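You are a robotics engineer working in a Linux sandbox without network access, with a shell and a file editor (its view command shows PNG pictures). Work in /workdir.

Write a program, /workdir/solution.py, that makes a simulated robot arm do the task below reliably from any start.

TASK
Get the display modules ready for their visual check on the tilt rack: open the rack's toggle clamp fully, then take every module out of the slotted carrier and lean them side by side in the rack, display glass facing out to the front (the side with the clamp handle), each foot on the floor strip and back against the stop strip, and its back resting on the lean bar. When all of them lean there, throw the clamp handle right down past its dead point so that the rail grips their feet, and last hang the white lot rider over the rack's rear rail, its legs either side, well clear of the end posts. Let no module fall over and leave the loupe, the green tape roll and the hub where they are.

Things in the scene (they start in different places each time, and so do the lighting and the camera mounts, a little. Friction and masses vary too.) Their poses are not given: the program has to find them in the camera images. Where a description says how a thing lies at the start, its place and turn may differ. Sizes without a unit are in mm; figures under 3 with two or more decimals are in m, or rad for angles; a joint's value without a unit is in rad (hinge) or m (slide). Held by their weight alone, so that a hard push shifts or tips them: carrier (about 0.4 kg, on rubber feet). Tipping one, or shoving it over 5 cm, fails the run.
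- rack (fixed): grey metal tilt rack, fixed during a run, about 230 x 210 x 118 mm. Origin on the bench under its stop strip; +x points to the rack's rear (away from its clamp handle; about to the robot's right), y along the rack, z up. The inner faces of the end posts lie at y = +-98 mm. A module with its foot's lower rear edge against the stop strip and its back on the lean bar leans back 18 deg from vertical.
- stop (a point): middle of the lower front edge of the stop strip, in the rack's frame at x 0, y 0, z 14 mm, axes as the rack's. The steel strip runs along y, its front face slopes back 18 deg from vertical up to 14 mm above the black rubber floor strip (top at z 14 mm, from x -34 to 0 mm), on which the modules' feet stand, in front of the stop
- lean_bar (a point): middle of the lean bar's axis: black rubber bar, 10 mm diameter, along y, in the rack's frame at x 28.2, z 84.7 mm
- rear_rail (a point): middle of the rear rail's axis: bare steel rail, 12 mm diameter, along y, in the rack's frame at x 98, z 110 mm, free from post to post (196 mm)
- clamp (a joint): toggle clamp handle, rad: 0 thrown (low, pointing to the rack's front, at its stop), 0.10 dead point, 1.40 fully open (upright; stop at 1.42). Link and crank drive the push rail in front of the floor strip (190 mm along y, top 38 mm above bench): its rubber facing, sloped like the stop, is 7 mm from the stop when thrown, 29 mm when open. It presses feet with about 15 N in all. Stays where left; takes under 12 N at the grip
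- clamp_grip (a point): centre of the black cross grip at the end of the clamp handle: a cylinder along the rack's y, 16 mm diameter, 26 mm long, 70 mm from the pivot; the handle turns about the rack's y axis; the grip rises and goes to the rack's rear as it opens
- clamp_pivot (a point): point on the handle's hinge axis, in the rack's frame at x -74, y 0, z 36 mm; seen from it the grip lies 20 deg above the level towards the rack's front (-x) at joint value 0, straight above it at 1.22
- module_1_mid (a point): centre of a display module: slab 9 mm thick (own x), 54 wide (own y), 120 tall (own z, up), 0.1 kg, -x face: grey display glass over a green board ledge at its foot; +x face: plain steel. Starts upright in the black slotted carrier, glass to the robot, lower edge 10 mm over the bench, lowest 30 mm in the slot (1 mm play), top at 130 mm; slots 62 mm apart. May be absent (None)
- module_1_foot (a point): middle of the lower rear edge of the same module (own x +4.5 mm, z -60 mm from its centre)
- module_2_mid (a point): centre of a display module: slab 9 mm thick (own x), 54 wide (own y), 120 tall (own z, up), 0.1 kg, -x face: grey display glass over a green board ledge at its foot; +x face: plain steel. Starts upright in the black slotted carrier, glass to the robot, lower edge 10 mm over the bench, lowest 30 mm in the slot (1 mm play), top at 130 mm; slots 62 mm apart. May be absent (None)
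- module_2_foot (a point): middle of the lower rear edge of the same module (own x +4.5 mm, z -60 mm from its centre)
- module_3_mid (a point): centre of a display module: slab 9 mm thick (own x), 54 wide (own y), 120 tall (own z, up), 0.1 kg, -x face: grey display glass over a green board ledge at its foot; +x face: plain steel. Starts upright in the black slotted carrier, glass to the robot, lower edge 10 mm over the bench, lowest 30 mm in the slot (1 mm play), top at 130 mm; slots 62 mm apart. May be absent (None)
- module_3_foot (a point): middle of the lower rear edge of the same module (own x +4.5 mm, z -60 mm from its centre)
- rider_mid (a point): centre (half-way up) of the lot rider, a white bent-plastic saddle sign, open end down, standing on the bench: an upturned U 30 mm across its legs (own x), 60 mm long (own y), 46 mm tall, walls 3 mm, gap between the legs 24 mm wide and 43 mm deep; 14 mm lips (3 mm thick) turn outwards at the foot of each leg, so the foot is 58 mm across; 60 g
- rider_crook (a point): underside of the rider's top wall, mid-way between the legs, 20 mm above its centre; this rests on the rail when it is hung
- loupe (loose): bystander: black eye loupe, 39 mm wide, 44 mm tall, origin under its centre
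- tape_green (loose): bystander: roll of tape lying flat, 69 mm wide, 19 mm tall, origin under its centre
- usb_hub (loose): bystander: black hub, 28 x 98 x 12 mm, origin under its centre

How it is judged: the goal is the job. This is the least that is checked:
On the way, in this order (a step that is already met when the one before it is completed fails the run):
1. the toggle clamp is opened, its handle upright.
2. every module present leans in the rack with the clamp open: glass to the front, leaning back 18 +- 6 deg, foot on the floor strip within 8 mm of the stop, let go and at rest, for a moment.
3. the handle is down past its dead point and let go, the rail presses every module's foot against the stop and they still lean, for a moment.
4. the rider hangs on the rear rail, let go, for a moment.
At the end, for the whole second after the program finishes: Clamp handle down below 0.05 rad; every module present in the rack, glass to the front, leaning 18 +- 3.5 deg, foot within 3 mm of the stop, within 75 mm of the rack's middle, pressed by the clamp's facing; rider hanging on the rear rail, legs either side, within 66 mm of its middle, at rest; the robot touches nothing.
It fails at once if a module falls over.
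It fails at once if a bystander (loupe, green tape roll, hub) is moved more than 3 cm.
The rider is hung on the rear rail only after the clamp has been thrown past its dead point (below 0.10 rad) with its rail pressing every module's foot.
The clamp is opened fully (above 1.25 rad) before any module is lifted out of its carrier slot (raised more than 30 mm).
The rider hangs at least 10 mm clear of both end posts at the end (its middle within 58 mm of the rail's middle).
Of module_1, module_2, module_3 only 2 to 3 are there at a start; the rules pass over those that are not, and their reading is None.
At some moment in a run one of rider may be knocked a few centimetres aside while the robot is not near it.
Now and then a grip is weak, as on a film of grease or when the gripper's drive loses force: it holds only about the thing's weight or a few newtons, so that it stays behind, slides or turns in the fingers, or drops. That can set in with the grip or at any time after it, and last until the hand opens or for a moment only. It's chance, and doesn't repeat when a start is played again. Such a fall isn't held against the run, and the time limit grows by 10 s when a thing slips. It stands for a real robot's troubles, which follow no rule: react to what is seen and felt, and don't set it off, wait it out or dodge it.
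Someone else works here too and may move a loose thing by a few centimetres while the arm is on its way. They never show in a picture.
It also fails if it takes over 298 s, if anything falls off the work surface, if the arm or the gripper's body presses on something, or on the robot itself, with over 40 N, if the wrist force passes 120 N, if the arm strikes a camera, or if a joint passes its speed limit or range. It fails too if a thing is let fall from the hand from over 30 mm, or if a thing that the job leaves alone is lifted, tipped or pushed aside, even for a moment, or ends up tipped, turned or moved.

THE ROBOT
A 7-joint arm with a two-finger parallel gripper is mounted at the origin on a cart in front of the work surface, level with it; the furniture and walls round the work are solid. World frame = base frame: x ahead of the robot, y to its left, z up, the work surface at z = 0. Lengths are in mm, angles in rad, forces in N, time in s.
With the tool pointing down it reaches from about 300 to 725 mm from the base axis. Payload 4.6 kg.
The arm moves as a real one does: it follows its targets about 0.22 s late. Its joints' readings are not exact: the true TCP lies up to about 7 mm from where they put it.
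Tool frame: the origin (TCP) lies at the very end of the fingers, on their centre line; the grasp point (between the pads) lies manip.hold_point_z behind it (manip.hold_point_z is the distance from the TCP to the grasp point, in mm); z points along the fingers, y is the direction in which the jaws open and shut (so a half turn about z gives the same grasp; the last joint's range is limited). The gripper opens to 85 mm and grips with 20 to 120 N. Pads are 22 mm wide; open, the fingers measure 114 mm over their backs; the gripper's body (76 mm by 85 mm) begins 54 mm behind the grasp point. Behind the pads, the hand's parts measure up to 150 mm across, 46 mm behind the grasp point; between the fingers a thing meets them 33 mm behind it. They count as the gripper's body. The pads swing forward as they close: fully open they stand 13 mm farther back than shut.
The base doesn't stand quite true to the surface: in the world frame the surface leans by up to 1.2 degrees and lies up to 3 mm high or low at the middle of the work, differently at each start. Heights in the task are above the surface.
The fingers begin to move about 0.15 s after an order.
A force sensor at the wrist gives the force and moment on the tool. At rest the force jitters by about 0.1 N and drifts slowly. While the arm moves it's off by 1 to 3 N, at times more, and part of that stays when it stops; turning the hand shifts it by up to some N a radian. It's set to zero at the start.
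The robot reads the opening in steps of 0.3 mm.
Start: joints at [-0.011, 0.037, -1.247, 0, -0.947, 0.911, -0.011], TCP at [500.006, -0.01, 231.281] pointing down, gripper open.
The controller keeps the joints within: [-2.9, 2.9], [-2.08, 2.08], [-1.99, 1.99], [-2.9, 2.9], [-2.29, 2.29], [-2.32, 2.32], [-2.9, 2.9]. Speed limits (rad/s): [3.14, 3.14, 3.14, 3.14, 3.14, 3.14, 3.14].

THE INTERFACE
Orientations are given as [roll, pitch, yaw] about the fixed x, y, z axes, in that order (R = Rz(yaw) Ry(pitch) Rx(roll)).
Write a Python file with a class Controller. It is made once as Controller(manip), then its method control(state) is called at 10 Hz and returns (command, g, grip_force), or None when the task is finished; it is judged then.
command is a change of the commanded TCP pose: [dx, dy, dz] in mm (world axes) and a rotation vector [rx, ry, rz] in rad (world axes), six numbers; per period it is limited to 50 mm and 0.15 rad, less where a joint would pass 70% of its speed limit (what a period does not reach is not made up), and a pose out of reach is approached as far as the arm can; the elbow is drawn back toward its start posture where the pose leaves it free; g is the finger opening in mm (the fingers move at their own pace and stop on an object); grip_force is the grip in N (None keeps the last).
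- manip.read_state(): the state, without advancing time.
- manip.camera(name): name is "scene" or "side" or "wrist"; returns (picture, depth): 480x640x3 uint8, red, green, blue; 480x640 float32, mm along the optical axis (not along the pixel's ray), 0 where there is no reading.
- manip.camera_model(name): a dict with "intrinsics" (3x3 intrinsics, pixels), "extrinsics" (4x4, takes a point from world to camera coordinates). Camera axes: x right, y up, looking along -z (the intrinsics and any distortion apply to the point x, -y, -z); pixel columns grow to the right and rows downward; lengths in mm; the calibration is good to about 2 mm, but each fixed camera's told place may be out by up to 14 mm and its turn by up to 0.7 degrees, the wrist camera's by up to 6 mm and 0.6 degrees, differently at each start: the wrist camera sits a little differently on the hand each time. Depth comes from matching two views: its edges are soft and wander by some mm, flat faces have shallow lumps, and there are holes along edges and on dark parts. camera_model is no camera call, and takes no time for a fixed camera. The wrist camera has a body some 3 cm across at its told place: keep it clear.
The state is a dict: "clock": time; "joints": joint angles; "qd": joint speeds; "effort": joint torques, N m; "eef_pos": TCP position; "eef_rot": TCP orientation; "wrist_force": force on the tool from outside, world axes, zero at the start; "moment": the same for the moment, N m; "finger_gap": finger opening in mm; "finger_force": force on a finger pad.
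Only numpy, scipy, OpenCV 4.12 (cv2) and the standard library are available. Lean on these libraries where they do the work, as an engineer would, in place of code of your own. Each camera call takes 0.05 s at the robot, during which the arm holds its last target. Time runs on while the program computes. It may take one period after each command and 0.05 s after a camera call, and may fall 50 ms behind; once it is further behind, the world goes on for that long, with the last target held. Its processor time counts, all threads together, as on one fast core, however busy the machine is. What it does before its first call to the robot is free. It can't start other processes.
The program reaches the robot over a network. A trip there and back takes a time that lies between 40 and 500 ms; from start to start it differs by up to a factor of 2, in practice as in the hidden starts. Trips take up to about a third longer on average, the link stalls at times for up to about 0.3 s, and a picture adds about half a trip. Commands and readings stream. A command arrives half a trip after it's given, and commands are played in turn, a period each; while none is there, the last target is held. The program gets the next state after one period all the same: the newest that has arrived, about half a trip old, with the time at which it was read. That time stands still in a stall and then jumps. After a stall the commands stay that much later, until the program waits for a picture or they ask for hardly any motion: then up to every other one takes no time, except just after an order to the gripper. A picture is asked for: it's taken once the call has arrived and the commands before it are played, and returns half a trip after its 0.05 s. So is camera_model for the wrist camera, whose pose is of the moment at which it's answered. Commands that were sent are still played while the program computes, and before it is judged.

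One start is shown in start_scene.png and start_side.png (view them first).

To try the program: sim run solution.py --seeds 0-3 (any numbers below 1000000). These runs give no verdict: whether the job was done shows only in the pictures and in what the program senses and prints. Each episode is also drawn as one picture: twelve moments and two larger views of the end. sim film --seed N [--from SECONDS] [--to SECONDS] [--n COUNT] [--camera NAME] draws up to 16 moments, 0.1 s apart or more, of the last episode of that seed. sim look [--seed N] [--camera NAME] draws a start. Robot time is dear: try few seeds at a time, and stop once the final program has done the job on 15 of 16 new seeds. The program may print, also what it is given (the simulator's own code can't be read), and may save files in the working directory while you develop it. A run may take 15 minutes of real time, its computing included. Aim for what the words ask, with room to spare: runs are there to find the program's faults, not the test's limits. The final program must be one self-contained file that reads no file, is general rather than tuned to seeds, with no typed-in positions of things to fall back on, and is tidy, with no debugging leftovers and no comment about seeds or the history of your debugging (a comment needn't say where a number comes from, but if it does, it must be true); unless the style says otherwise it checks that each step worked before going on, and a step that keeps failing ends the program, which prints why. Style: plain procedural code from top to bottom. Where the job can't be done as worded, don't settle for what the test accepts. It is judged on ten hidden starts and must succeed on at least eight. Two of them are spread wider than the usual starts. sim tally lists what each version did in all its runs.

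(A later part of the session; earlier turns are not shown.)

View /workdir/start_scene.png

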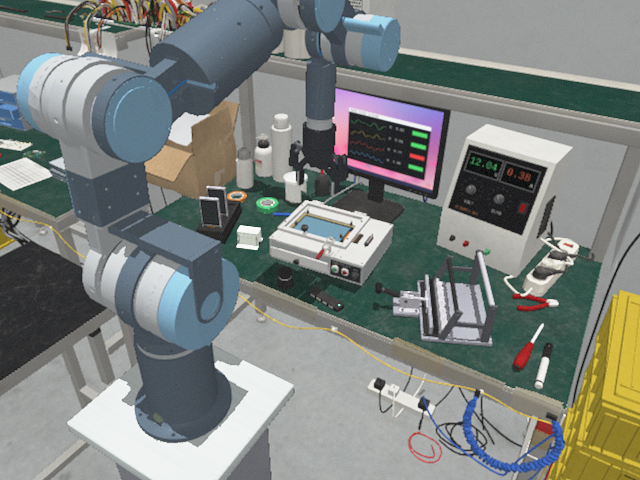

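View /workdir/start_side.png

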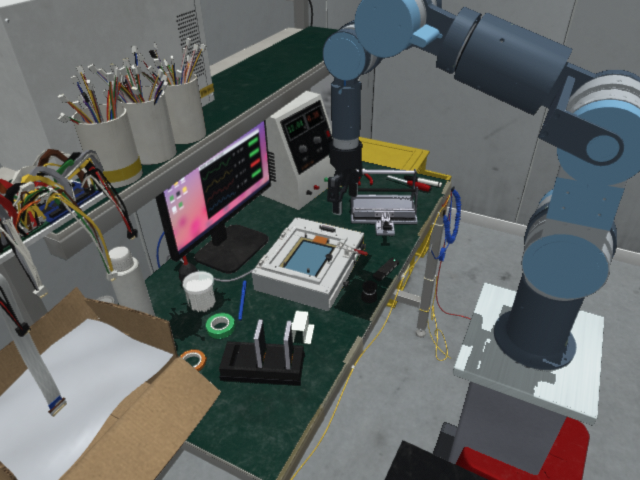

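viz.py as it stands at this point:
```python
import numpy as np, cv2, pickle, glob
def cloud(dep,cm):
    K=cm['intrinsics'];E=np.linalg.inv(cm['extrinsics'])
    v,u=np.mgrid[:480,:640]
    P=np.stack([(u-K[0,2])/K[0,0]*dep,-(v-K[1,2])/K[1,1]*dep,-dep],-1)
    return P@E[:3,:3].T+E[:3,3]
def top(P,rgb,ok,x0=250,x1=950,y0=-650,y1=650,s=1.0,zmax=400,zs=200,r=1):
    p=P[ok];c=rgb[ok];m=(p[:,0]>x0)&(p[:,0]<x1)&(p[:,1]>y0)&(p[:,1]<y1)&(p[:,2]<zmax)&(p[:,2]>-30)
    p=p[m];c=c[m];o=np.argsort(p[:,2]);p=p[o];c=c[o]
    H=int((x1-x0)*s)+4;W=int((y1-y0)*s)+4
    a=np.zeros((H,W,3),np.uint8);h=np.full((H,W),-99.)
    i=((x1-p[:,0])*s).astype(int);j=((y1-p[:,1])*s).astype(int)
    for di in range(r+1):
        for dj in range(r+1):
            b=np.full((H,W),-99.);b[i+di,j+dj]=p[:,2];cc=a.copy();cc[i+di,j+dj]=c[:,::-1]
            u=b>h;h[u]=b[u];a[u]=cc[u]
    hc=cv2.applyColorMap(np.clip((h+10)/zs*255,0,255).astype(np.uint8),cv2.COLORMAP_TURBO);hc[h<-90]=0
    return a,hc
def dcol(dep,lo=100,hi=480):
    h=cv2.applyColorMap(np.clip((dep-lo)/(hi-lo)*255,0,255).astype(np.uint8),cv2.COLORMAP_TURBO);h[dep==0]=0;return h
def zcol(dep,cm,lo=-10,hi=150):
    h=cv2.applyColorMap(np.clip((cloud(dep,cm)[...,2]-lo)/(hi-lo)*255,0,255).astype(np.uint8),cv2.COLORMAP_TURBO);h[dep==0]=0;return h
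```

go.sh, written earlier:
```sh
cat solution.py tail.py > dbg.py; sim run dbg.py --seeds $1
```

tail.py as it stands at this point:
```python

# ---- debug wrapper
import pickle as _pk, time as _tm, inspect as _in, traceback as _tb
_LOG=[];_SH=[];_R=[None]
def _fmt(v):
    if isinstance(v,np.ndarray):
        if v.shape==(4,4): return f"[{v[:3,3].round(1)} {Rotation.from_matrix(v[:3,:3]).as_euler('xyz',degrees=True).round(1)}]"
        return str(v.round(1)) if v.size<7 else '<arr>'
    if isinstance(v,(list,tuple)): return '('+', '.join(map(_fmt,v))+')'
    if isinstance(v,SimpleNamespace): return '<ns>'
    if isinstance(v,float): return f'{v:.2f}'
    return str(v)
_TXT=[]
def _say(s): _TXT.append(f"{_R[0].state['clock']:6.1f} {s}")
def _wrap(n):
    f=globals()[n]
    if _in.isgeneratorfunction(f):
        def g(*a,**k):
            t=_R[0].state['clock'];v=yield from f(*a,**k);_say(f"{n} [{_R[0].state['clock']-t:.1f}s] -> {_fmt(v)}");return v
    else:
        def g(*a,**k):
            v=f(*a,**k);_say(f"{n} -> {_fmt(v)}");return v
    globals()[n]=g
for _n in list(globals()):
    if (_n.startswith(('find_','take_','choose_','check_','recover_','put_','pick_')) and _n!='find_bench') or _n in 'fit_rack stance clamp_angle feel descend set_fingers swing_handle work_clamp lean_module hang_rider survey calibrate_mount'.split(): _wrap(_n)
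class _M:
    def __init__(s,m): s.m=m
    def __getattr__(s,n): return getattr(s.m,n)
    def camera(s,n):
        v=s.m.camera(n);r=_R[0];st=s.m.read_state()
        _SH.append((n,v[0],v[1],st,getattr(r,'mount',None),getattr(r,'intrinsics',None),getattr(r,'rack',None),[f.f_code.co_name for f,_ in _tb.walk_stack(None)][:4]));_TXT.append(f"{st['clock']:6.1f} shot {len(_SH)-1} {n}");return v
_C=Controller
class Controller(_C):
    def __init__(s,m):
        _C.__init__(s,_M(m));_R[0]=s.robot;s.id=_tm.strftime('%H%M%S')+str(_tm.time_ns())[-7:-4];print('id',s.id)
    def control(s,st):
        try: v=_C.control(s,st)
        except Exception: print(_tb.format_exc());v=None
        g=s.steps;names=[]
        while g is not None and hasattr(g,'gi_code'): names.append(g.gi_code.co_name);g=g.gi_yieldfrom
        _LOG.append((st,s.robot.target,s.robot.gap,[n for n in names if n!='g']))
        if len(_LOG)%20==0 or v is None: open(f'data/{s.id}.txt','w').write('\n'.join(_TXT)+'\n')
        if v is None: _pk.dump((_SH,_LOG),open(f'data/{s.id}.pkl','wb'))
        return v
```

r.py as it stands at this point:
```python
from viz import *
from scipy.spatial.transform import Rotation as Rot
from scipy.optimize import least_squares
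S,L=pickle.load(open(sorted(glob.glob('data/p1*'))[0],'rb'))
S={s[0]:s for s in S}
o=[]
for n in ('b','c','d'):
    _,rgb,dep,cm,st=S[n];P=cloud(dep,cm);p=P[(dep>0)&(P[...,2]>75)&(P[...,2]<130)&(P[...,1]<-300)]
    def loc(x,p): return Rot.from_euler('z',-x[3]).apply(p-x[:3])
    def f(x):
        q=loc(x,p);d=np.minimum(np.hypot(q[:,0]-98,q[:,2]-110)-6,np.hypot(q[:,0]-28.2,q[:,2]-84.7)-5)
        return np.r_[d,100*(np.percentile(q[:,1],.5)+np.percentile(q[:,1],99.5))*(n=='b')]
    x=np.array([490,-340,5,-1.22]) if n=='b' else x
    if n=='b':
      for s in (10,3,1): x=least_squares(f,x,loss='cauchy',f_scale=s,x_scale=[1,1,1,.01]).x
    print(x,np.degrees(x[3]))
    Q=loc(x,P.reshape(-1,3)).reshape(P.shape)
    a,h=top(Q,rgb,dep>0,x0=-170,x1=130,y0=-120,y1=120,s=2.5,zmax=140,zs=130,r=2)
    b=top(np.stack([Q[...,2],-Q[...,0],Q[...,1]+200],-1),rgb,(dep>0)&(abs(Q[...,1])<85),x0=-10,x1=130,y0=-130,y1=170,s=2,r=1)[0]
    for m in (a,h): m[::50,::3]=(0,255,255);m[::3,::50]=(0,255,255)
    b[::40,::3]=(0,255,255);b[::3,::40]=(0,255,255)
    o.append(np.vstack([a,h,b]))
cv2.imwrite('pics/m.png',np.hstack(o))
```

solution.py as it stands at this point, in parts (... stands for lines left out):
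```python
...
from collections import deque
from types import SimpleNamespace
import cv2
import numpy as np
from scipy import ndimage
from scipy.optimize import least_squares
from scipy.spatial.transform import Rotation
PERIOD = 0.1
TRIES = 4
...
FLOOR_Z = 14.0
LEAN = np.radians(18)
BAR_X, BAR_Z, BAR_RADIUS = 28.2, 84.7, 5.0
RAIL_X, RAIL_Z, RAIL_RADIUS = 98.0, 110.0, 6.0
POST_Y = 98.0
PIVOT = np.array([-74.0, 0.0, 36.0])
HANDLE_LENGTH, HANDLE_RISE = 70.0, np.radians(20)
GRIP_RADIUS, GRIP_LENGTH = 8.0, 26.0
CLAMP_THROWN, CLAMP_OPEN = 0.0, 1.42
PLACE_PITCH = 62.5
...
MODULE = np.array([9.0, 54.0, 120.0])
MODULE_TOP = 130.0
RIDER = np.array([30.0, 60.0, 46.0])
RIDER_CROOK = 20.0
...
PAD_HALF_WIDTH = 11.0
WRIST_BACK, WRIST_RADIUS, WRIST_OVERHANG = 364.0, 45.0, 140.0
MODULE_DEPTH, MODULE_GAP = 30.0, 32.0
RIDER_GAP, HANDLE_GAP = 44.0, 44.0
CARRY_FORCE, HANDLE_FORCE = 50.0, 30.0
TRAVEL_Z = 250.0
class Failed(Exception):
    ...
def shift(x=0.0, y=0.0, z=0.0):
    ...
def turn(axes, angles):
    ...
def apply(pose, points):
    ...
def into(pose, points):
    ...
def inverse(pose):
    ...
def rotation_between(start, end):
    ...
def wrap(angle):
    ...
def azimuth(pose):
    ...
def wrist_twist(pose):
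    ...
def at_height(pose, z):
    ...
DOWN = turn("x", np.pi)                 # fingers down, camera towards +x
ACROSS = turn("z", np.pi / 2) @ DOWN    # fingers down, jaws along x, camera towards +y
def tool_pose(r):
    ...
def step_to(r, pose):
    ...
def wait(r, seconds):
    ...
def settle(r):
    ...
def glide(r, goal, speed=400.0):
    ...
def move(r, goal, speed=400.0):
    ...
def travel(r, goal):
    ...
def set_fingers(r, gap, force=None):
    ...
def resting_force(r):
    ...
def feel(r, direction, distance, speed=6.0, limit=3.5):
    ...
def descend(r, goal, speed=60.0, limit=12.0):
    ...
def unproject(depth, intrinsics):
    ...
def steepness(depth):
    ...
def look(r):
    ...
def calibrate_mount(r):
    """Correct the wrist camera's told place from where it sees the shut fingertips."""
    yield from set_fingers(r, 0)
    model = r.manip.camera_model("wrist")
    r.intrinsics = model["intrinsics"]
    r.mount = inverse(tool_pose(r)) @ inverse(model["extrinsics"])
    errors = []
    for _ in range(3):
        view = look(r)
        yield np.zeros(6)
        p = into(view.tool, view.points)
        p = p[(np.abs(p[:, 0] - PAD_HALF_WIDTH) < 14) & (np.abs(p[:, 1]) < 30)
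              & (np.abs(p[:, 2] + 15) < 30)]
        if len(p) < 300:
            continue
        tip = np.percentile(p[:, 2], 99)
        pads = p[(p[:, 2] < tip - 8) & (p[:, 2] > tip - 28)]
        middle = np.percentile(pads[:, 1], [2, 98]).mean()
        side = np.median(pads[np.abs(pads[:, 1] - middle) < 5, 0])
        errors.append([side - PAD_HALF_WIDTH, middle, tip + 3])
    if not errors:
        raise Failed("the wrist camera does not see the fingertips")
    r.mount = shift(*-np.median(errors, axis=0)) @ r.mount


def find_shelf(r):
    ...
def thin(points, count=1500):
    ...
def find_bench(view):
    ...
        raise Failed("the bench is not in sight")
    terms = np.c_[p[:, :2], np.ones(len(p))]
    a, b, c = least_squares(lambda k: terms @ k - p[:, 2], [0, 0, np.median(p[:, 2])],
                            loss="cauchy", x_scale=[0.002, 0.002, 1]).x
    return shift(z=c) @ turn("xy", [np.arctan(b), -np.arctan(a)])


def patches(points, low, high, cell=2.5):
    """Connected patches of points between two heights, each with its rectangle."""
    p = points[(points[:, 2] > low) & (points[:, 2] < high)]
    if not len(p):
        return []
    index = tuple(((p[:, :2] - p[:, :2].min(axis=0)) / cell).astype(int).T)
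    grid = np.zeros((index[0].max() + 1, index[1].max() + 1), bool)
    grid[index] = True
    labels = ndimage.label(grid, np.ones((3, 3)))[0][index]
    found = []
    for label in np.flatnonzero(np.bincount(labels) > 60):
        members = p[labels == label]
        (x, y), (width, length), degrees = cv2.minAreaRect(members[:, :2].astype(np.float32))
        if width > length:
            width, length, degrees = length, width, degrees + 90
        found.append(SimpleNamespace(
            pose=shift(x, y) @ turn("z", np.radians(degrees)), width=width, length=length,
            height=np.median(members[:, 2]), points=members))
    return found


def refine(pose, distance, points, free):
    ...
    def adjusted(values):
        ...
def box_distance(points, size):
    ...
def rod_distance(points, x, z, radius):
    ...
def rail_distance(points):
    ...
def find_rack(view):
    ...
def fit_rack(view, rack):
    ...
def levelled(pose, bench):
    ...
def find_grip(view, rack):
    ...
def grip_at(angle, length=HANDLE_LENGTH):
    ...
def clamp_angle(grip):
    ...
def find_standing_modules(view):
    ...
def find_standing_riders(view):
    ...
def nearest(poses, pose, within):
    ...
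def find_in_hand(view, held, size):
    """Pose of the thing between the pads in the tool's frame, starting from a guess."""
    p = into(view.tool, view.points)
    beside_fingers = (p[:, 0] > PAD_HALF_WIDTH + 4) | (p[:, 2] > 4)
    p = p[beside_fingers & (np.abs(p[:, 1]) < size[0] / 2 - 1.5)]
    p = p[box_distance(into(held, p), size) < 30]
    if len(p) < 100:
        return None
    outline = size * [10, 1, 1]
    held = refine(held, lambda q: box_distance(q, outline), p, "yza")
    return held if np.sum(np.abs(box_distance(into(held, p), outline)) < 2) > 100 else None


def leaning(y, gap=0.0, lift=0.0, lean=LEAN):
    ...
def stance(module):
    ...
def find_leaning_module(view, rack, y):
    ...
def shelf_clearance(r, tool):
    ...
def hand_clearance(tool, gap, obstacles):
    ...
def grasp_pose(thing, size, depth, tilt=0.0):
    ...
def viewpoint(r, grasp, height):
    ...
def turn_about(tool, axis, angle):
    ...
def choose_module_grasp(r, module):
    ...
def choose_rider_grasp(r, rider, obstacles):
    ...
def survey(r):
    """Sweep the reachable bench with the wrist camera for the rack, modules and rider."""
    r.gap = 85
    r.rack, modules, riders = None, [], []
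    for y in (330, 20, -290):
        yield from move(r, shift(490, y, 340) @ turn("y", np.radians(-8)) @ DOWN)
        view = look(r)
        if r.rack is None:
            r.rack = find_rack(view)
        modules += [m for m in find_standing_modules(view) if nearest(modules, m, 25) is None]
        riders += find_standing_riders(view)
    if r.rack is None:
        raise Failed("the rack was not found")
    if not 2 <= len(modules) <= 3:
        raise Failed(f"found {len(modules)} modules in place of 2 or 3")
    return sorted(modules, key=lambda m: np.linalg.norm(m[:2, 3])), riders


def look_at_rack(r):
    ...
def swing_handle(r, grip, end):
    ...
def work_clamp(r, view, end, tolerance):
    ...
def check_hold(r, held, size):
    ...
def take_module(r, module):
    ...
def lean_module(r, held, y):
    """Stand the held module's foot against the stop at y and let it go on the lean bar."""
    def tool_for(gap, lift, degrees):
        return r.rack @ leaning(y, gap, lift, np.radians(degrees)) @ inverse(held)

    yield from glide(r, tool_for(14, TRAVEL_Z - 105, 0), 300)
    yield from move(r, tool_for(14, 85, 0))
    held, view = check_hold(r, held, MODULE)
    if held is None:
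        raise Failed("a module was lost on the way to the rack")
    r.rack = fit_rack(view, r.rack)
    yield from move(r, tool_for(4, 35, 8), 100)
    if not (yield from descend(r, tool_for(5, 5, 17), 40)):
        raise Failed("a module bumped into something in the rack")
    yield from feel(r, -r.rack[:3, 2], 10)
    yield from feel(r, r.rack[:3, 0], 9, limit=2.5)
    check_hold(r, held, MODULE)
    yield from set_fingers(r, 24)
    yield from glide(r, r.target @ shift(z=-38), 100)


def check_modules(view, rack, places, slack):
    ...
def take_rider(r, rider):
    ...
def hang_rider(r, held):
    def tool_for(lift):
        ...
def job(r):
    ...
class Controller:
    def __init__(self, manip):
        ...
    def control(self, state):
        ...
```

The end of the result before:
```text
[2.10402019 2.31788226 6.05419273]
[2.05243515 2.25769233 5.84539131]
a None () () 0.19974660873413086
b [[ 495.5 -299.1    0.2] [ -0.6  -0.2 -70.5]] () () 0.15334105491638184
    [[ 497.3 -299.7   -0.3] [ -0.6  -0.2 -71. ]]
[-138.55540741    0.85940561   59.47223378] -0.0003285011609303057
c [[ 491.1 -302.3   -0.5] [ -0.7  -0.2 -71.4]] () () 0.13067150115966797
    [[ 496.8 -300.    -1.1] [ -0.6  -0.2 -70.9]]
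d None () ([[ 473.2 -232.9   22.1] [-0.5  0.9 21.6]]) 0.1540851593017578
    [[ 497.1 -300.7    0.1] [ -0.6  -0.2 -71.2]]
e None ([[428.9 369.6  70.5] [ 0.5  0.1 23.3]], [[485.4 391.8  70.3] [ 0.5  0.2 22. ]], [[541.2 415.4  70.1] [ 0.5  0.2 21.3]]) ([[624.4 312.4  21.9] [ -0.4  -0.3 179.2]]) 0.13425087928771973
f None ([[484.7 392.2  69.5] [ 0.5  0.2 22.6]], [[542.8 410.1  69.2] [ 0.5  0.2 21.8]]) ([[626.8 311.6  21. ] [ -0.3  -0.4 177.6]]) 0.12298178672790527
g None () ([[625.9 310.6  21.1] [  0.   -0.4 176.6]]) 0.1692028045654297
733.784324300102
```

```bash
cd /workdir; sed -i 's/middle, tip + 3\]/middle, tip + 4]/' solution.py
python3 - <<'E'
s=open('solution.py').read()
s=s.replace("""    return sorted(modules, key=lambda m: np.linalg.norm(m[:2, 3])), riders
""","""    riders = [rider for rider in riders if np.linalg.norm(rider[:2, 3] - r.rack[:2, 3]) > 150]
    return sorted(modules, key=lambda m: np.linalg.norm(m[:2, 3])), riders
""")
open('solution.py','w').write(s)
E
bash go.sh 0; cat $(ls -t data/*.txt|head -1)
```

```text
seed 0: stopped at 128.42 s: the program stopped with an error, or used up its computing time (128.42 s, 0.61 s of it while the program computed)
  peaks (forces smoothed over 0.04 s; joint_speed as a share of its limit): {'wrist_N': 33.78, 'joint_speed': 0.43}; upsets: ['rider knocked at 43.5 s']
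  printed:
    Traceback (most recent call last):
      File "/workdir/dbg.py", line 820, in control
        if v is None: _pk.dump((_SH,_LOG),open(f'data/{s.id}.pkl','wb'))
                      ~~~~~~~~^^^^^^^^^^^^^^^^^^^^^^^^^^^^^^^^^^^^^^^^^^
    OSError: [Errno 27] File too large
    id 063518804
    [-0.9 32.9 14. ] 18.2
    [-1.3 33.9 14.2] 18.6
    [ -6.6 -28.1  14.2] 22.0
    Stopped: the rider keeps slipping out of the fingers.
seed 0 drawn, picture: /workdir/pics/film_4_0.png
1 run
   0.1 shot 0 scene
   0.3 shot 1 side
   0.0 find_shelf -> 719.08
   1.5 set_fingers [1.5s] -> 0.00
   1.8 shot 2 wrist
   2.1 shot 3 wrist
   2.4 shot 4 wrist
   2.5 calibrate_mount [2.5s] -> None
   4.9 shot 5 wrist
   4.9 find_rack -> None
   4.9 find_standing_modules -> ([[490.5 315.8  77.3] [ 1.2 -1.  16.7]], [[549.1 331.5  78.3] [ 1.3 -1.  15.6]])
   4.9 find_standing_riders -> ([[534.9 217.6  28.2] [ 1.  -1.2 27.7]])
   7.3 shot 6 wrist
   7.3 find_rack -> None
   7.3 find_standing_modules -> ()
   7.3 find_standing_riders -> ([[531.7 212.4  30.6] [ 0.6 -1.  25.3]])
   9.4 shot 7 wrist
   9.4 find_rack -> [[ 5.099e+02 -3.388e+02  3.000e-01] [  0.6   0.5 -74.4]]
   9.4 find_standing_modules -> ()
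   9.4 find_standing_riders -> ()
   9.4 survey [6.9s] -> (([[490.5 315.8  77.3] [ 1.2 -1.  16.7]], [[549.1 331.5  78.3] [ 1.3 -1.  15.6]]), ([[534.9 217.6  28.2] [ 1.  -1.2 27.7]], [[531.7 212.4  30.6] [ 0.6 -1.  25.3]]))
  11.2 shot 8 wrist
  11.2 fit_rack -> [[ 507.3 -341.5   -0.9] [  0.4   0.5 -73.7]]
  11.2 find_grip -> [-137.1    0.7   59.8]
  14.0 shot 9 wrist
  14.0 find_grip -> [-138.2    4.    59.5]
  14.0 clamp_angle -> 0.00
  16.6 descend [1.3s] -> True
  17.3 set_fingers [0.7s] -> 25.36
  17.3 clamp_angle -> 0.00
  22.6 swing_handle [5.3s] -> None
  23.3 set_fingers [0.7s] -> 44.05
  25.4 shot 10 wrist
  25.4 find_grip -> [-66.5   1.3 105.6]
  25.4 clamp_angle -> 1.33
  25.4 work_clamp [14.2s] -> None
  25.4 choose_module_grasp -> [[490.2 315.1 107.3] [179.   -1.2 106.7]]
  30.7 shot 11 wrist
  30.7 find_standing_modules -> ([[486.8 312.2  76.6] [ 0.6 -0.3 15.3]], [[545.5 328.2  77. ] [ 0.6 -0.3 15.7]])
  30.7 choose_module_grasp -> [[486.7 311.8 106.6] [179.7  -0.6 105.3]]
  33.4 descend [1.6s] -> True
  34.1 set_fingers [0.7s] -> 8.28
  35.2 shot 12 wrist
  35.2 find_in_hand -> [[-0.2  0.  30.5] [-179.8    0.    90. ]]
  35.2 check_hold -> ([[-0.2  0.  30.5] [-179.8    0.    90. ]], <ns>)
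  36.5 take_module [11.0s] -> [[-0.2  0.  30.5] [-179.8    0.    90. ]]
  41.1 shot 13 wrist
  41.1 find_in_hand -> [[-0.4  0.  30.5] [180.   0.  90.]]
  41.1 check_hold -> ([[-0.4  0.  30.5] [180.   0.  90.]], <ns>)
  41.1 fit_rack -> [[ 507.4 -341.6   -1. ] [  0.4   0.5 -73.9]]
  44.5 descend [2.0s] -> True
  46.9 feel [2.3s] -> True
  49.1 feel [2.2s] -> True
  49.2 shot 14 wrist
  49.2 find_in_hand -> [[-0.2  0.  30.6] [-179.9    0.    90. ]]
  49.2 check_hold -> ([[-0.2  0.  30.6] [-179.9    0.    90. ]], <ns>)
  50.0 set_fingers [0.7s] -> 24.03
  50.5 lean_module [14.1s] -> None
  52.6 shot 15 wrist
  52.6 fit_rack -> [[ 507.1 -341.6   -0.7] [  0.4   0.5 -73.7]]
  52.6 find_leaning_module -> [[13.6 32.9 72.4] [ 0.2 18.2  0.6]]
  52.6 stance -> ([-0.9 32.9 14. ], 0.32)
  52.6 check_modules -> None
  52.6 choose_module_grasp -> [[548.8 330.7 108.3] [179.   -1.3 105.6]]
  56.0 shot 16 wrist
  56.0 find_standing_modules -> ([[546.7 327.9  77. ] [ 0.6 -0.3 14.7]])
  56.0 choose_module_grasp -> [[546.6 327.6 107. ] [179.7  -0.6 104.7]]
  58.7 descend [1.6s] -> True
  59.4 set_fingers [0.7s] -> 8.28
  60.5 shot 17 wrist
  60.5 find_in_hand -> [[-0.7  0.  30.5] [-179.7    0.    90. ]]
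  60.5 check_hold -> ([[-0.7  0.  30.5] [-179.7    0.    90. ]], <ns>)
  61.8 take_module [9.1s] -> [[-0.7  0.  30.5] [-179.7    0.    90. ]]
  66.7 shot 18 wrist
  66.7 find_in_hand -> [[-0.7  0.  30.3] [-179.9    0.    90. ]]
  66.7 check_hold -> ([[-0.7  0.  30.3] [-179.9    0.    90. ]], <ns>)
  66.7 fit_rack -> [[ 507.1 -341.4   -0.8] [  0.4   0.5 -73.8]]
  70.1 descend [1.9s] -> True
  72.3 feel [2.2s] -> True
  73.6 feel [1.3s] -> True
  73.8 shot 19 wrist
  73.8 find_in_hand -> [[-0.6  0.  30.3] [-179.9   -0.    90. ]]
  73.8 check_hold -> ([[-0.6  0.  30.3] [-179.9   -0.    90. ]], <ns>)
  74.6 set_fingers [0.8s] -> 24.03
  75.2 lean_module [13.4s] -> None
  77.1 shot 20 wrist
  77.1 fit_rack -> [[ 506.2 -342.1   -0.6] [  0.4   0.5 -73.3]]
  77.1 find_leaning_module -> [[13.6 34.  72.5] [-0.  18.6 -0.1]]
  77.1 stance -> ([-1.3 33.9 14.2], 0.32)
  77.1 find_leaning_module -> [[ 11.7 -28.1  71.5] [ 0.1 22.   0.3]]
  77.1 stance -> ([ -6.6 -28.1  14.2], 0.38)
  77.1 check_modules -> None
  77.1 find_grip -> [-67.3   2.4 105.7]
  80.1 shot 21 wrist
  80.1 find_grip -> [-66.8   2.9 105.3]
  80.1 clamp_angle -> 1.33
  82.5 descend [1.3s] -> True
  83.2 set_fingers [0.7s] -> 25.36
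  83.2 clamp_angle -> 1.33
  88.2 swing_handle [5.0s] -> None
  88.8 set_fingers [0.7s] -> 44.05
  91.0 shot 22 wrist
  91.0 find_grip -> [-138.4    5.7   59.3]
  91.0 clamp_angle -> -0.00
  91.0 work_clamp [13.9s] -> None
  91.0 choose_rider_grasp -> ([[534.9 217.6  28.2] [  -1.     1.2 -152.3]], [[535.  217.7  23.2] [-178.8    1.   -62.3]])
  94.5 shot 23 wrist
  94.5 find_standing_riders -> ([[549.  171.3  27.7] [ 0.4 -1.6 26.9]])
  94.5 choose_rider_grasp -> ([[549.  171.3  27.7] [  -0.4    1.6 -153.1]], [[548.9 171.3  28.7] [-178.4   -9.5  -63.4]])
  97.6 descend [1.6s] -> True
  98.3 set_fingers [0.7s] -> 29.37
  99.4 shot 24 wrist
  99.4 find_in_hand -> [[25.2  0.   7.3] [-174.6   -0.    90. ]]
  99.4 check_hold -> ([[25.2  0.   7.3] [-174.6   -0.    90. ]], <ns>)
 100.9 descend [1.5s] -> False
 101.6 set_fingers [0.7s] -> 44.05
 102.1 choose_rider_grasp -> ([[549.  171.3  27.7] [  -0.4    1.6 -153.1]], [[549.1 171.4  22.7] [-178.4    0.4  -63.1]])
 103.7 shot 25 wrist
 103.7 find_standing_riders -> ([[549.9 178.9  28.3] [ 0.3 -1.6 32.1]])
 103.7 choose_rider_grasp -> ([[549.9 178.9  28.3] [  -0.3    1.6 -147.9]], [[550.  178.9  23.3] [-178.4   -9.7  -58.1]])
 106.8 descend [1.6s] -> True
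 107.7 set_fingers [0.9s] -> 29.90
 108.8 shot 26 wrist
 108.8 find_in_hand -> [[32.3 -0.  -0.3] [177.   0.  90.]]
 108.8 check_hold -> ([[32.3 -0.  -0.3] [177.   0.  90.]], <ns>)
 109.6 descend [0.9s] -> True
 110.3 set_fingers [0.7s] -> 44.05
 111.0 choose_rider_grasp -> ([[549.9 178.9  28.3] [  -0.3    1.6 -147.9]], [[550.  178.9  23.3] [-178.4    0.3  -57.9]])
 112.5 shot 27 wrist
 112.5 find_standing_riders -> ([[552.4 180.3  28.3] [ 0.3 -1.6 31.8]])
 112.5 choose_rider_grasp -> ([[552.4 180.3  28.3] [  -0.3    1.6 -148.2]], [[552.4 180.3  29.3] [-178.4    0.3  -58.2]])
 115.6 descend [1.6s] -> True
 116.4 set_fingers [0.8s] -> 29.10
 117.5 shot 28 wrist
 117.5 find_in_hand -> [[32.6 -0.   0.8] [-171.2    0.    90. ]]
 117.5 check_hold -> ([[32.6 -0.   0.8] [-171.2    0.    90. ]], <ns>)
 118.4 descend [0.9s] -> True
 119.1 set_fingers [0.7s] -> 44.05
 119.7 choose_rider_grasp -> ([[552.4 180.3  28.3] [  -0.3    1.6 -148.2]], [[552.5 180.4  23.3] [-178.4    0.3  -58.2]])
 121.3 shot 29 wrist
 121.3 find_standing_riders -> ([[555.5 181.3  28.4] [ 0.3 -1.6 32.5]])
 121.3 choose_rider_grasp -> ([[555.5 181.3  28.4] [  -0.3    1.6 -147.5]], [[555.5 181.2  29.4] [-178.4    0.3  -57.5]])
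 124.4 descend [1.6s] -> True
 125.1 set_fingers [0.7s] -> 29.10
 126.2 shot 30 wrist
 126.2 find_in_hand -> [[32.5  0.   0.9] [-170.8    0.    90. ]]
 126.2 check_hold -> ([[32.5  0.   0.9] [-170.8    0.    90. ]], <ns>)
 127.1 descend [0.9s] -> True
 127.8 set_fingers [0.7s] -> 44.05
```

View /workdir/pics/film_4_0.png

```bash
cd /workdir; ls -la data; df -h . | tail -1; cat > rd.py <<'E'
import pickle,io,sys
from viz import *
E
python3 - <<'E'
import pickle,glob,os
f=sorted(glob.glob('/workdir/data/0*.pkl'))[-1]
u=pickle._Unpickler(open(f,'rb'))
try: u.load()
except Exception as e: print(type(e))
items=[x for st in u.metastack+[u.stack] for x in st if isinstance(x,tuple) and len(x)==8]
print(len(items))
pickle.dump((items,[]),open('/workdir/data/first.pk','wb'))
E
```

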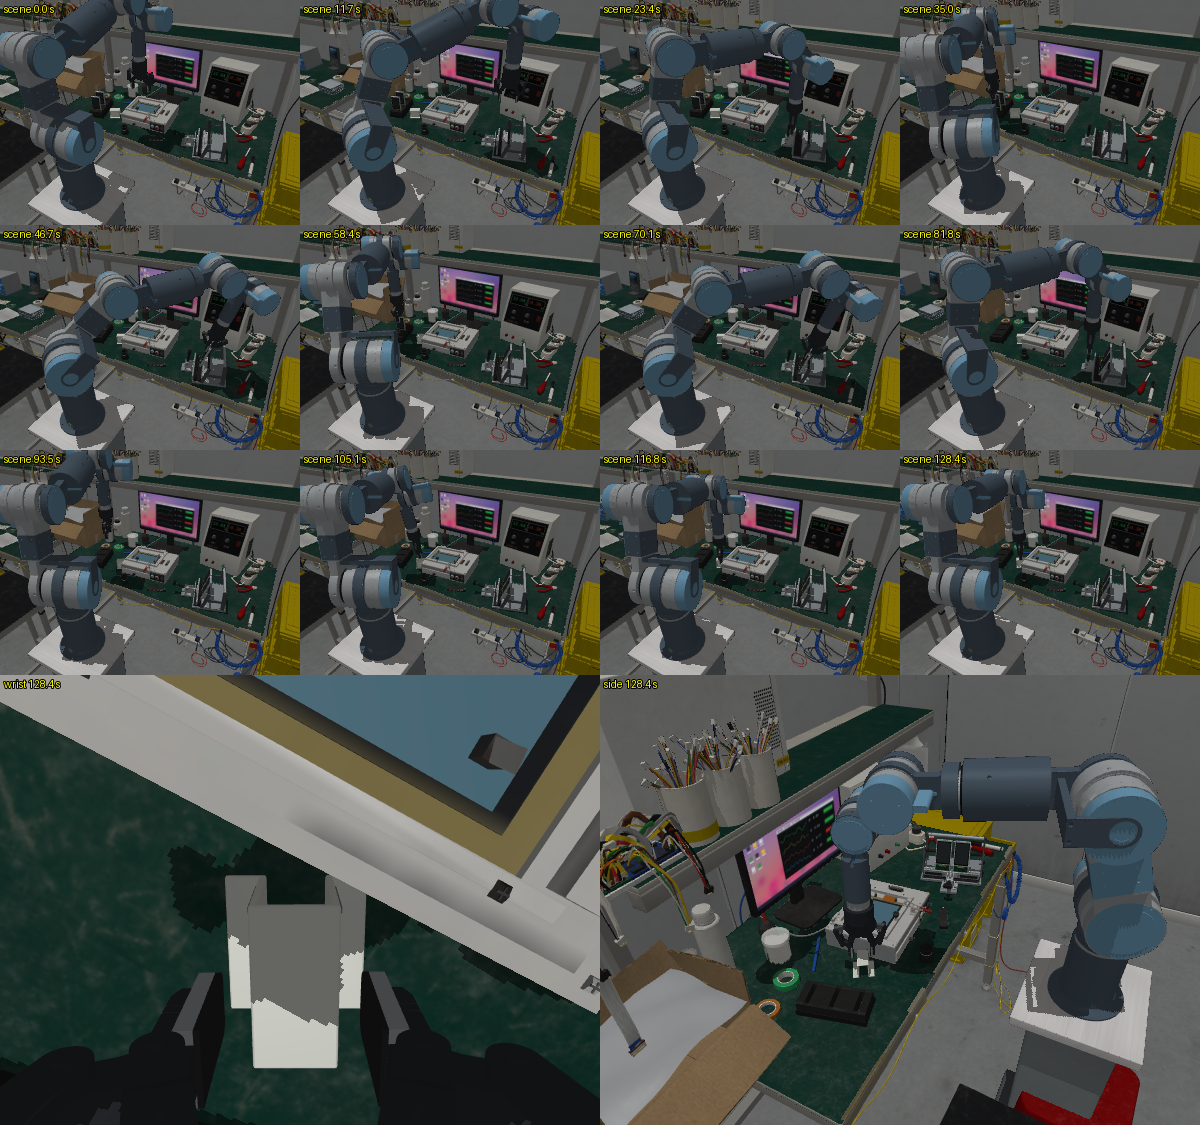

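```text
total 111940
drwxr-xr-x 2 agent agent     4096 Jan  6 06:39 .
drwxr-xr-x 4 agent agent     4096 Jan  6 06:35 ..
-rw-r--r-- 1 agent agent 67108864 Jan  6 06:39 063518804.pkl
-rw-r--r-- 1 agent agent     7049 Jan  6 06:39 063518804.txt
-rw-r--r-- 1 agent agent 34587279 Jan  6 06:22 p1_1799216571696813114.pkl
-rw-r--r-- 1 agent agent  6453153 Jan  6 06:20 start_1799216408224767095.pkl
-rw-r--r-- 1 agent agent  6453153 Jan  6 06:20 start_1799216409956313347.pkl
/dev/vda        252G  2.6G   79G   4% /
<class '_pickle.UnpicklingError'>
0
```

```bash
cd /workdir; python3 - <<'E'
import pickle,glob,os
f=sorted(glob.glob('/workdir/data/0*.pkl'))[-1]
os.system(f'python3 -m pickletools {f} 2>/dev/null | cut -c1-80 | grep FRAME | tail -1')
import io
b=open(f,'rb').read()
class U(pickle._Unpickler): pass
u=U(io.BytesIO(b))
try: u.load()
except Exception as e: print(type(e))
items=[x for x in u.memo.values() if isinstance(x,tuple) and len(x)==8 and isinstance(x[0],str)]
print(len(items))
for i,x in enumerate(items): pickle.dump(x,open(f'/workdir/data/063518804_{i}.pk','wb'))
os.remove(f)
s=open('tail.py').read()
s=s.replace("""        if v is None: _pk.dump((_SH,_LOG),open(f'data/{s.id}.pkl','wb'))""","""        if v is None:
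            _pk.dump(_LOG,open(f'data/{s.id}.log','wb'))
        return v
""").replace("        return v\n\n        return v\n","        return v\n")
s=s.replace(";_TXT.append(f\"{st['clock']:6.1f} shot",";_pk.dump(_SH[-1],open(f'data/{_R[1]}_{len(_SH)-1}.pk','wb'));_TXT.append(f\"{st['clock']:6.1f} shot").replace("print('id',s.id)","print('id',s.id);_R.append(s.id);np.set_printoptions(suppress=True)")
open('tail.py','w').write(s)
E
tail -20 tail.py
cat > lib.py <<'E'
from viz import *
import solution as s
from solution import *
from types import SimpleNamespace as NS
np.set_printoptions(suppress=True,linewidth=150,precision=2)
exec(open('tail.py').read().split('_TXT=[]')[0]); fmt=_fmt
def raw(i,k): return pickle.load(open(f'data/{i}_{k}.pk','rb'))
def V(i,k):
    n,rgb,dep,st,mount,K,rack,_=raw(i,k)
    r=NS(manip=NS(camera=lambda n:(rgb,dep),read_state=lambda:st),state=st,intrinsics=K,mount=mount)
    v=s.look(r);v.rack=rack;v.rgb=rgb;v.dep=dep;v.r=r;return v
def plot(p,c,x0,x1,y0,y1,sc=4,grid=10):
    m=np.full((int((y1-y0)*sc),int((x1-x0)*sc),3),(60,30,30),np.uint8)
    for g in range(int(np.ceil(x0/grid))*grid,x1,grid): m[:,int((g-x0)*sc)]=(0,160,160) if g==0 else (0,70,70)
    for g in range(int(np.ceil(y0/grid))*grid+grid,y1,grid): m[int((y1-g)*sc)]=(0,160,160) if g==0 else (0,70,70)
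    ok=(p[:,0]>x0)&(p[:,0]<x1)&(p[:,1]>y0)&(p[:,1]<y1)
    m[((y1-p[ok,1])*sc).astype(int),((p[ok,0]-x0)*sc).astype(int)]=np.clip(c[ok,::-1]+70,0,255)
    return m
def sheet(ims,n=3,f='pics/m.png',h=480,w=640):
    ims=[cv2.copyMakeBorder(i[:h,:w],0,max(h-i.shape[0],0),0,max(w-i.shape[1],0),0) for i in ims]
    ims+= [ims[0]*0]*(-len(ims)%n)
    cv2.imwrite(f,np.vstack([np.hstack(ims[k:k+n]) for k in range(0,len(ims),n)]))
E
python3 -c "
from lib import *
I='063518804';o=[]
for k in (9,10,20):
    v=V(I,k);q=into(v.rack,v.points);m=abs(q[:,1])<14 if k<20 else abs(q[:,1]+28)<20
    o+=[v.rgb[...,::-1],plot(q[m][:,[0,2]],v.colours[m],-150 if k<20 else -60,10 if k<20 else 100,10,135)]
for k in (13,14,24):
    v=V(I,k);q=into(v.tool,v.points)*[1,1,-1];m=abs(q[:,1])<(3 if k<20 else 13)
    o+=[v.rgb[...,::-1],plot(q[m][:,[0,2]],v.colours[m],-80,80,-100,60,3)]
sheet(o[0::2][:3]+o[1::2][:3]+o[0::2][3:]+o[1::2][3:])
"
```

View /workdir/pics/m.png

```text
67077096: \x95         FRAME      65538
<class '_pickle.UnpicklingError'>
31
class _M:
    def __init__(s,m): s.m=m
    def __getattr__(s,n): return getattr(s.m,n)
    def camera(s,n):
        v=s.m.camera(n);r=_R[0];st=s.m.read_state()
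        _SH.append((n,v[0],v[1],st,getattr(r,'mount',None),getattr(r,'intrinsics',None),getattr(r,'rack',None),[f.f_code.co_name for f,_ in _tb.walk_stack(None)][:4]));_pk.dump(_SH[-1],open(f'data/{_R[1]}_{len(_SH)-1}.pk','wb'));_TXT.append(f"{st['clock']:6.1f} shot {len(_SH)-1} {n}");return v
_C=Controller
class Controller(_C):
    def __init__(s,m):
        _C.__init__(s,_M(m));_R[0]=s.robot;s.id=_tm.strftime('%H%M%S')+str(_tm.time_ns())[-7:-4];print('id',s.id);_R.append(s.id);np.set_printoptions(suppress=True)
    def control(s,st):
        try: v=_C.control(s,st)
        except Exception: print(_tb.format_exc());v=None
        g=s.steps;names=[]
        while g is not None and hasattr(g,'gi_code'): names.append(g.gi_code.co_name);g=g.gi_yieldfrom
        _LOG.append((st,s.robot.target,s.robot.gap,[n for n in names if n!='g']))
        if len(_LOG)%20==0 or v is None: open(f'data/{s.id}.txt','w').write('\n'.join(_TXT)+'\n')
        if v is None:
            _pk.dump(_LOG,open(f'data/{s.id}.log','wb'))
        return v
```

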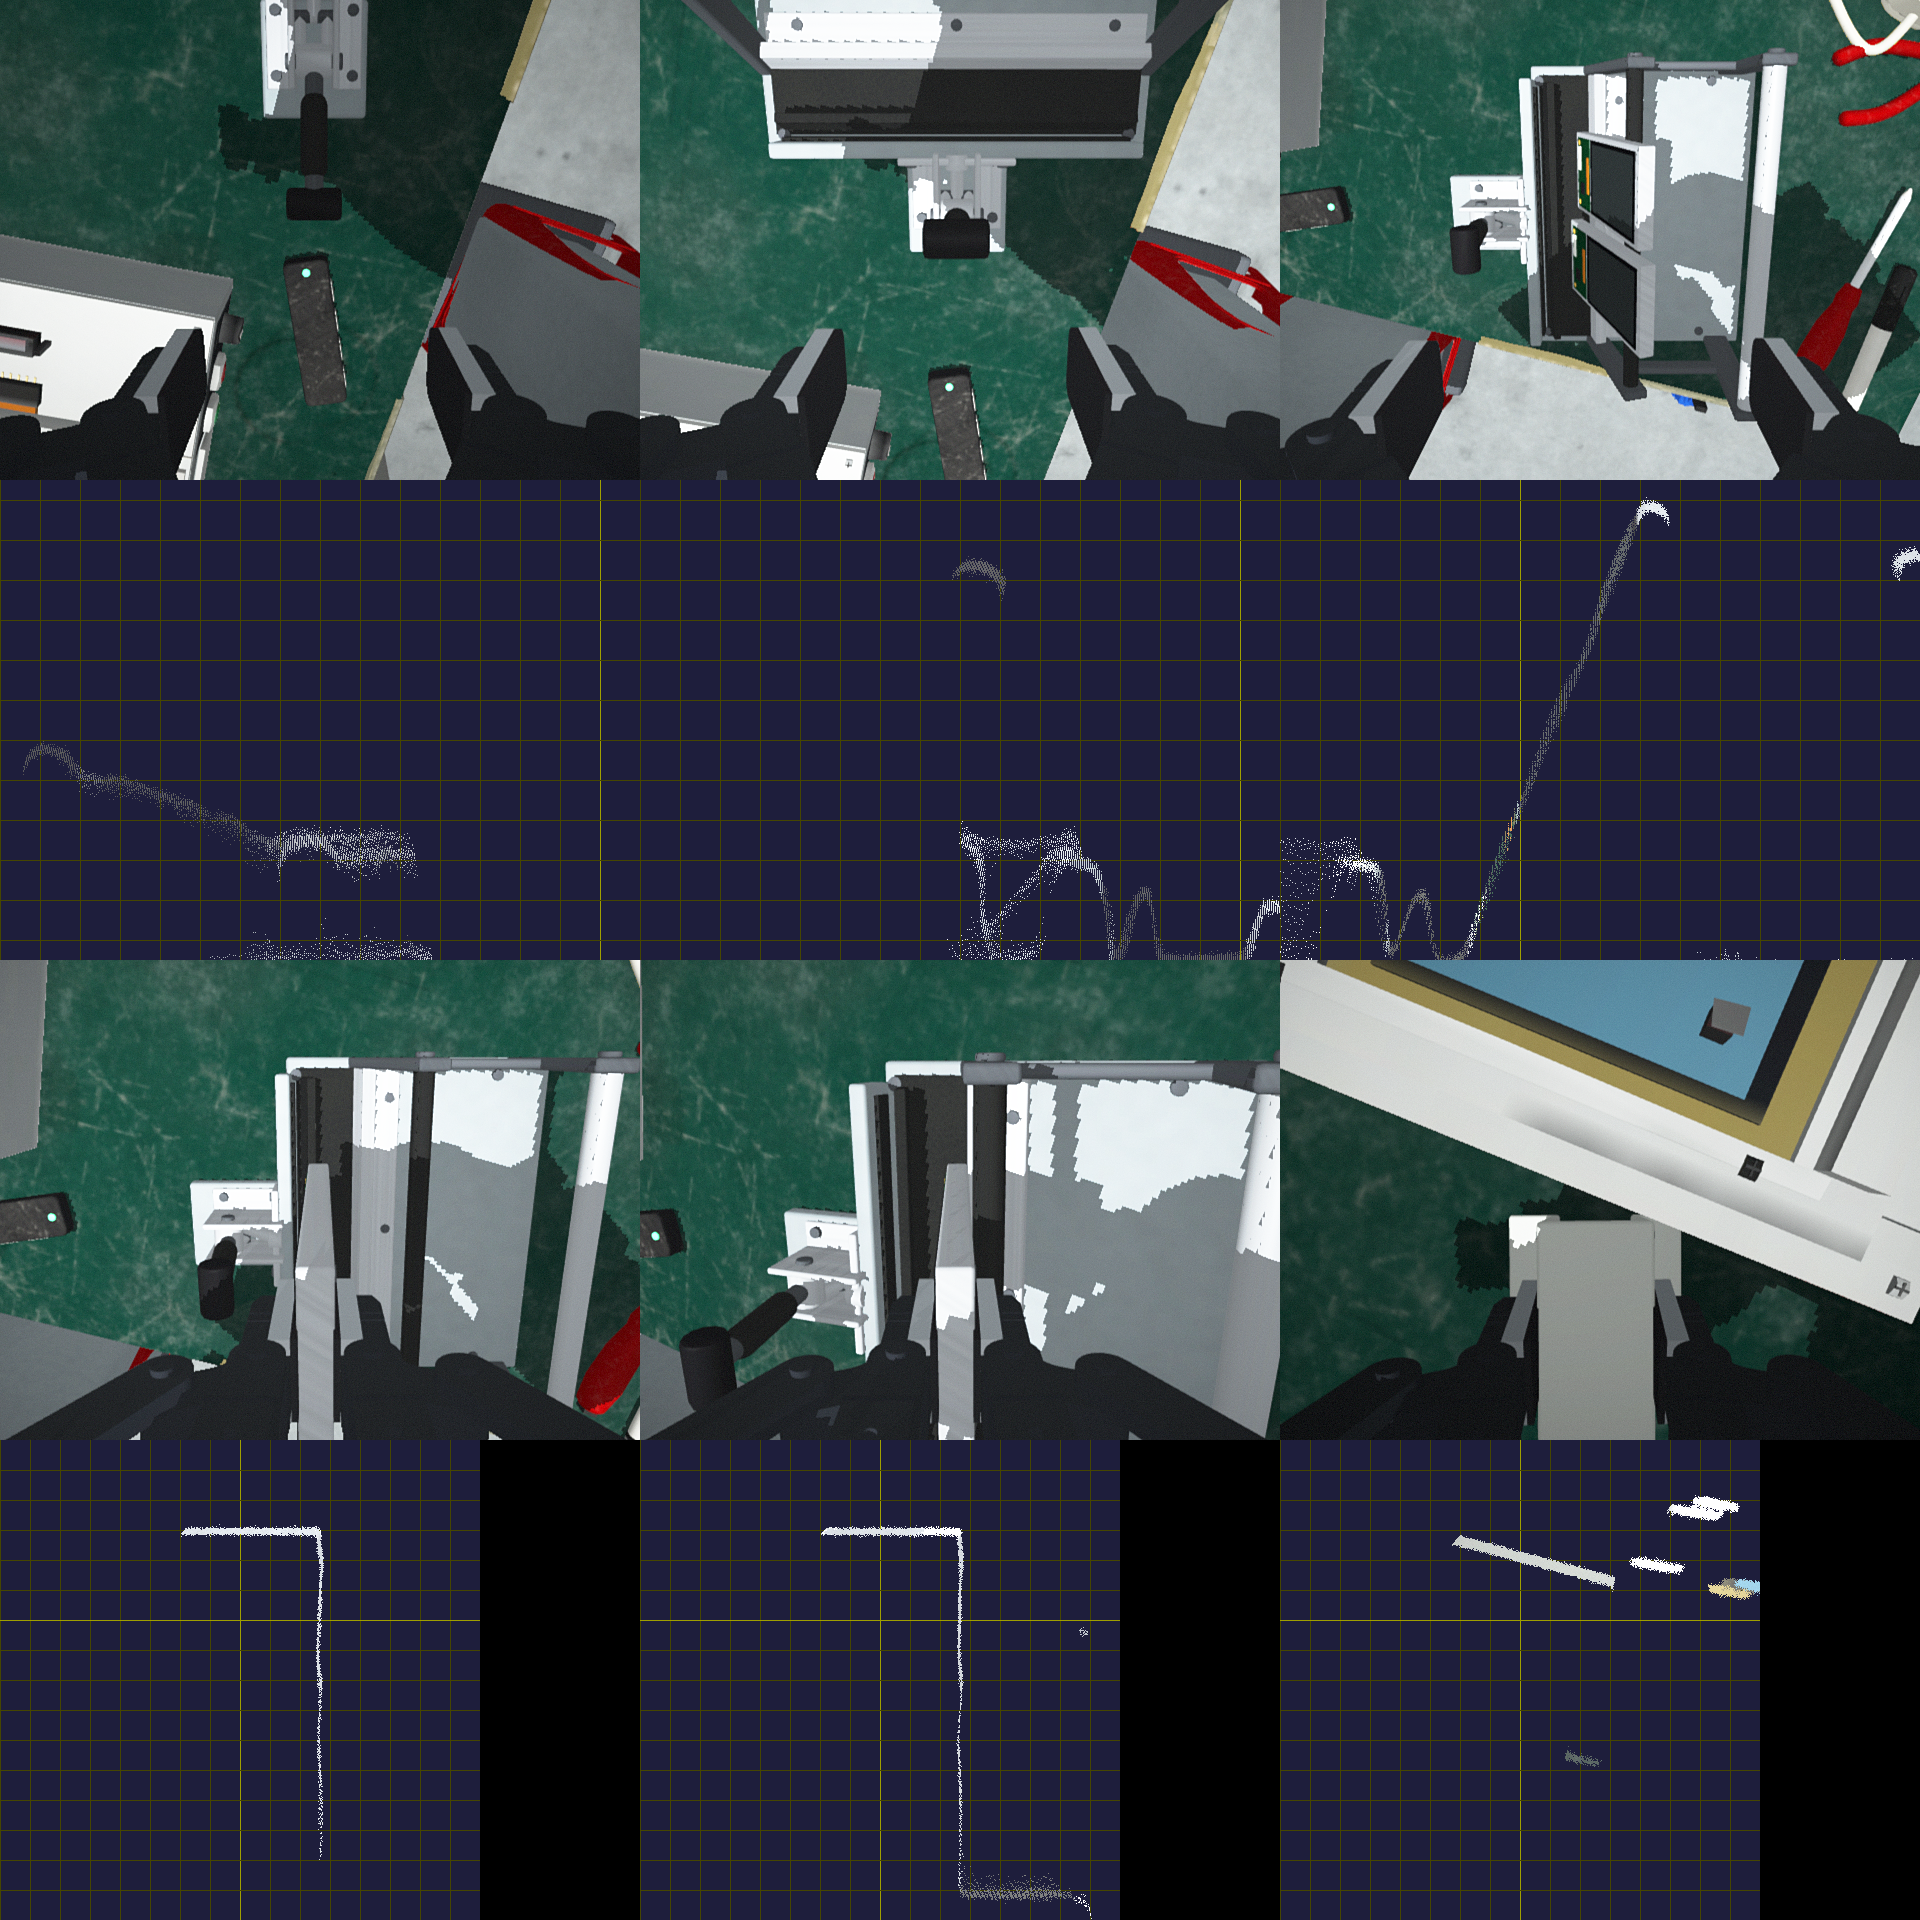

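```bash
cd /workdir; python3 - <<'E'
s=open('solution.py').read()
a=s.index("def patches(");b=s.index("    found = []")
s=s[:a]+'''def connected(points, cell):
    """Label 2-D points by the connected patch they belong to."""
    index = tuple(((points - points.min(axis=0)) / cell).astype(int).T)
    grid = np.zeros((index[0].max() + 1, index[1].max() + 1), bool)
    grid[index] = True
    return ndimage.label(grid, np.ones((3, 3)))[0][index]


def patches(points, low, high, cell=2.5):
    """Connected patches of points between two heights, each with its rectangle."""
    p = points[(points[:, 2] > low) & (points[:, 2] < high)]
    if not len(p):
        return []
    labels = connected(p[:, :2], cell)
'''+s[b:]
a=s.index("    beside_fingers =");b=s.index("    outline = size")
s=s[:a]+'''    p = p[(np.abs(p[:, 1]) < size[0] / 2 - 2) & (p[:, 2] > -50)
          & (box_distance(into(held, p), size) < 40)]
    between_pads = (np.abs(p[:, 0]) < PAD_HALF_WIDTH + 4) & (p[:, 2] < 2)
    if between_pads.sum() < 100:
        return None
    labels = connected(p[:, ::2], 2.0)
    p = p[labels == np.bincount(labels[between_pads]).argmax()]
'''+s[b:]
s=s.replace("""    yield from feel(r, -r.rack[:3, 2], 10)
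""","""    yield from feel(r, -r.rack[:3, 2], 10)
    yield from move(r, shift(z=1.0) @ r.target)
""")
open('solution.py','w').write(s)
E
python3 -c "
from lib import *
I='063518804'
for k,d,t in ((24,22,-10),(26,28,-10),(28,22,0),(30,22,0)):
    v=V(I,k);e=inverse(grasp_pose(np.eye(4),RIDER,d,np.radians(t)));print(fmt(e),fmt(find_in_hand(v,e,RIDER)))
for k in (12,13,14):
    v=V(I,k);e=inverse(grasp_pose(np.eye(4),MODULE,30));print(fmt(e),fmt(find_in_hand(v,e,MODULE)))
"
bash go.sh 1-3
```

```text
[[ 0.2 -0.   1. ] [-170.    0.   90.]] [[-3.9  0.   1.7] [165.2   0.   90. ]]
[[-0.9  0.  -4.9] [-170.    0.   90.]] [[-0.6  0.  -4.7] [169.9   0.   90. ]]
[[ 0. -0.  1.] [180.   0.  90.]] [[-0.7 -0.   2.2] [-180.   -0.   90.]]
[[ 0. -0.  1.] [180.   0.  90.]] [[-1.8  0.   2.3] [179.9   0.   90. ]]
[[ 0. -0. 30.] [180.   0.  90.]] [[-0.3 -0.  30.5] [-179.9    0.    90. ]]
[[ 0. -0. 30.] [180.   0.  90.]] [[-0.4 -0.  30.5] [180.   0.  90.]]
[[ 0. -0. 30.] [180.   0.  90.]] [[-0.2 -0.  30.5] [-179.9   -0.    90. ]]
seed 1: ran (122.59 s, 0.55 s of it while the program computed)
  peaks (forces smoothed over 0.04 s; joint_speed as a share of its limit): {'wrist_N': 20.48, 'joint_speed': 0.44}; upsets: ['rider knocked at 35.9 s']
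  printed:
    id 064050367
    [-1.3 63.2 14.2] 18.6
    [-1.7 63.8 14.3] 18.7
    [-2.1  3.2 14.5] 19.3
    [-1.6 63.6 14.3] 18.6
    [-1.8  2.9 14.2] 18.8
    [ -0.4 -58.5  14. ] 17.8
    Stopped: the rider is gone.
seed 2: ran (114.51 s, 0.57 s of it while the program computed)
  peaks (forces smoothed over 0.04 s; joint_speed as a share of its limit): {'wrist_N': 31.11, 'joint_speed': 0.44}; upsets: ['rider knocked at 42.5 s', 'rider was moved 19 mm at 94.4 s']
  printed:
    id 064050615
    [-0.6 34.4 13.9] 17.9
    [ 1.  34.9 13.7] 17.2
    [ -0.1 -28.   13.9] 18.0
    [-2.1 32.6  9.9] 17.8
    [  1.4 -29.5  10.2] 18.4
    Job done.
seed 3: ran (146.79 s, 0.82 s of it while the program computed)
  peaks (forces smoothed over 0.04 s; joint_speed as a share of its limit): {'wrist_N': 20.44, 'joint_speed': 0.49}; upsets: ['rider was moved 25 mm at 28.8 s', 'rider knocked at 35.9 s']
  printed:
    id 064050966
    [-0.8 63.1 14.1] 18.4
    [-0.2 63.2 14.1] 18.3
    [-1.7  2.2 14.4] 18.8
    [-0.8 62.4 14.2] 18.7
    [-0.9  2.  14.2] 18.5
    [ -1.1 -58.8  14.2] 18.6
    [-4.4 61.8 10.2] 18.3
    [-3.7  0.7 10.4] 18.6
    [ -2.5 -59.6  10.4] 18.7
    Job done.
seed 1 drawn, picture: /workdir/pics/film_7_1.png
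seed 2 drawn, picture: /workdir/pics/film_7_2.png
seed 3 drawn, picture: /workdir/pics/film_7_3.png
3 run
```

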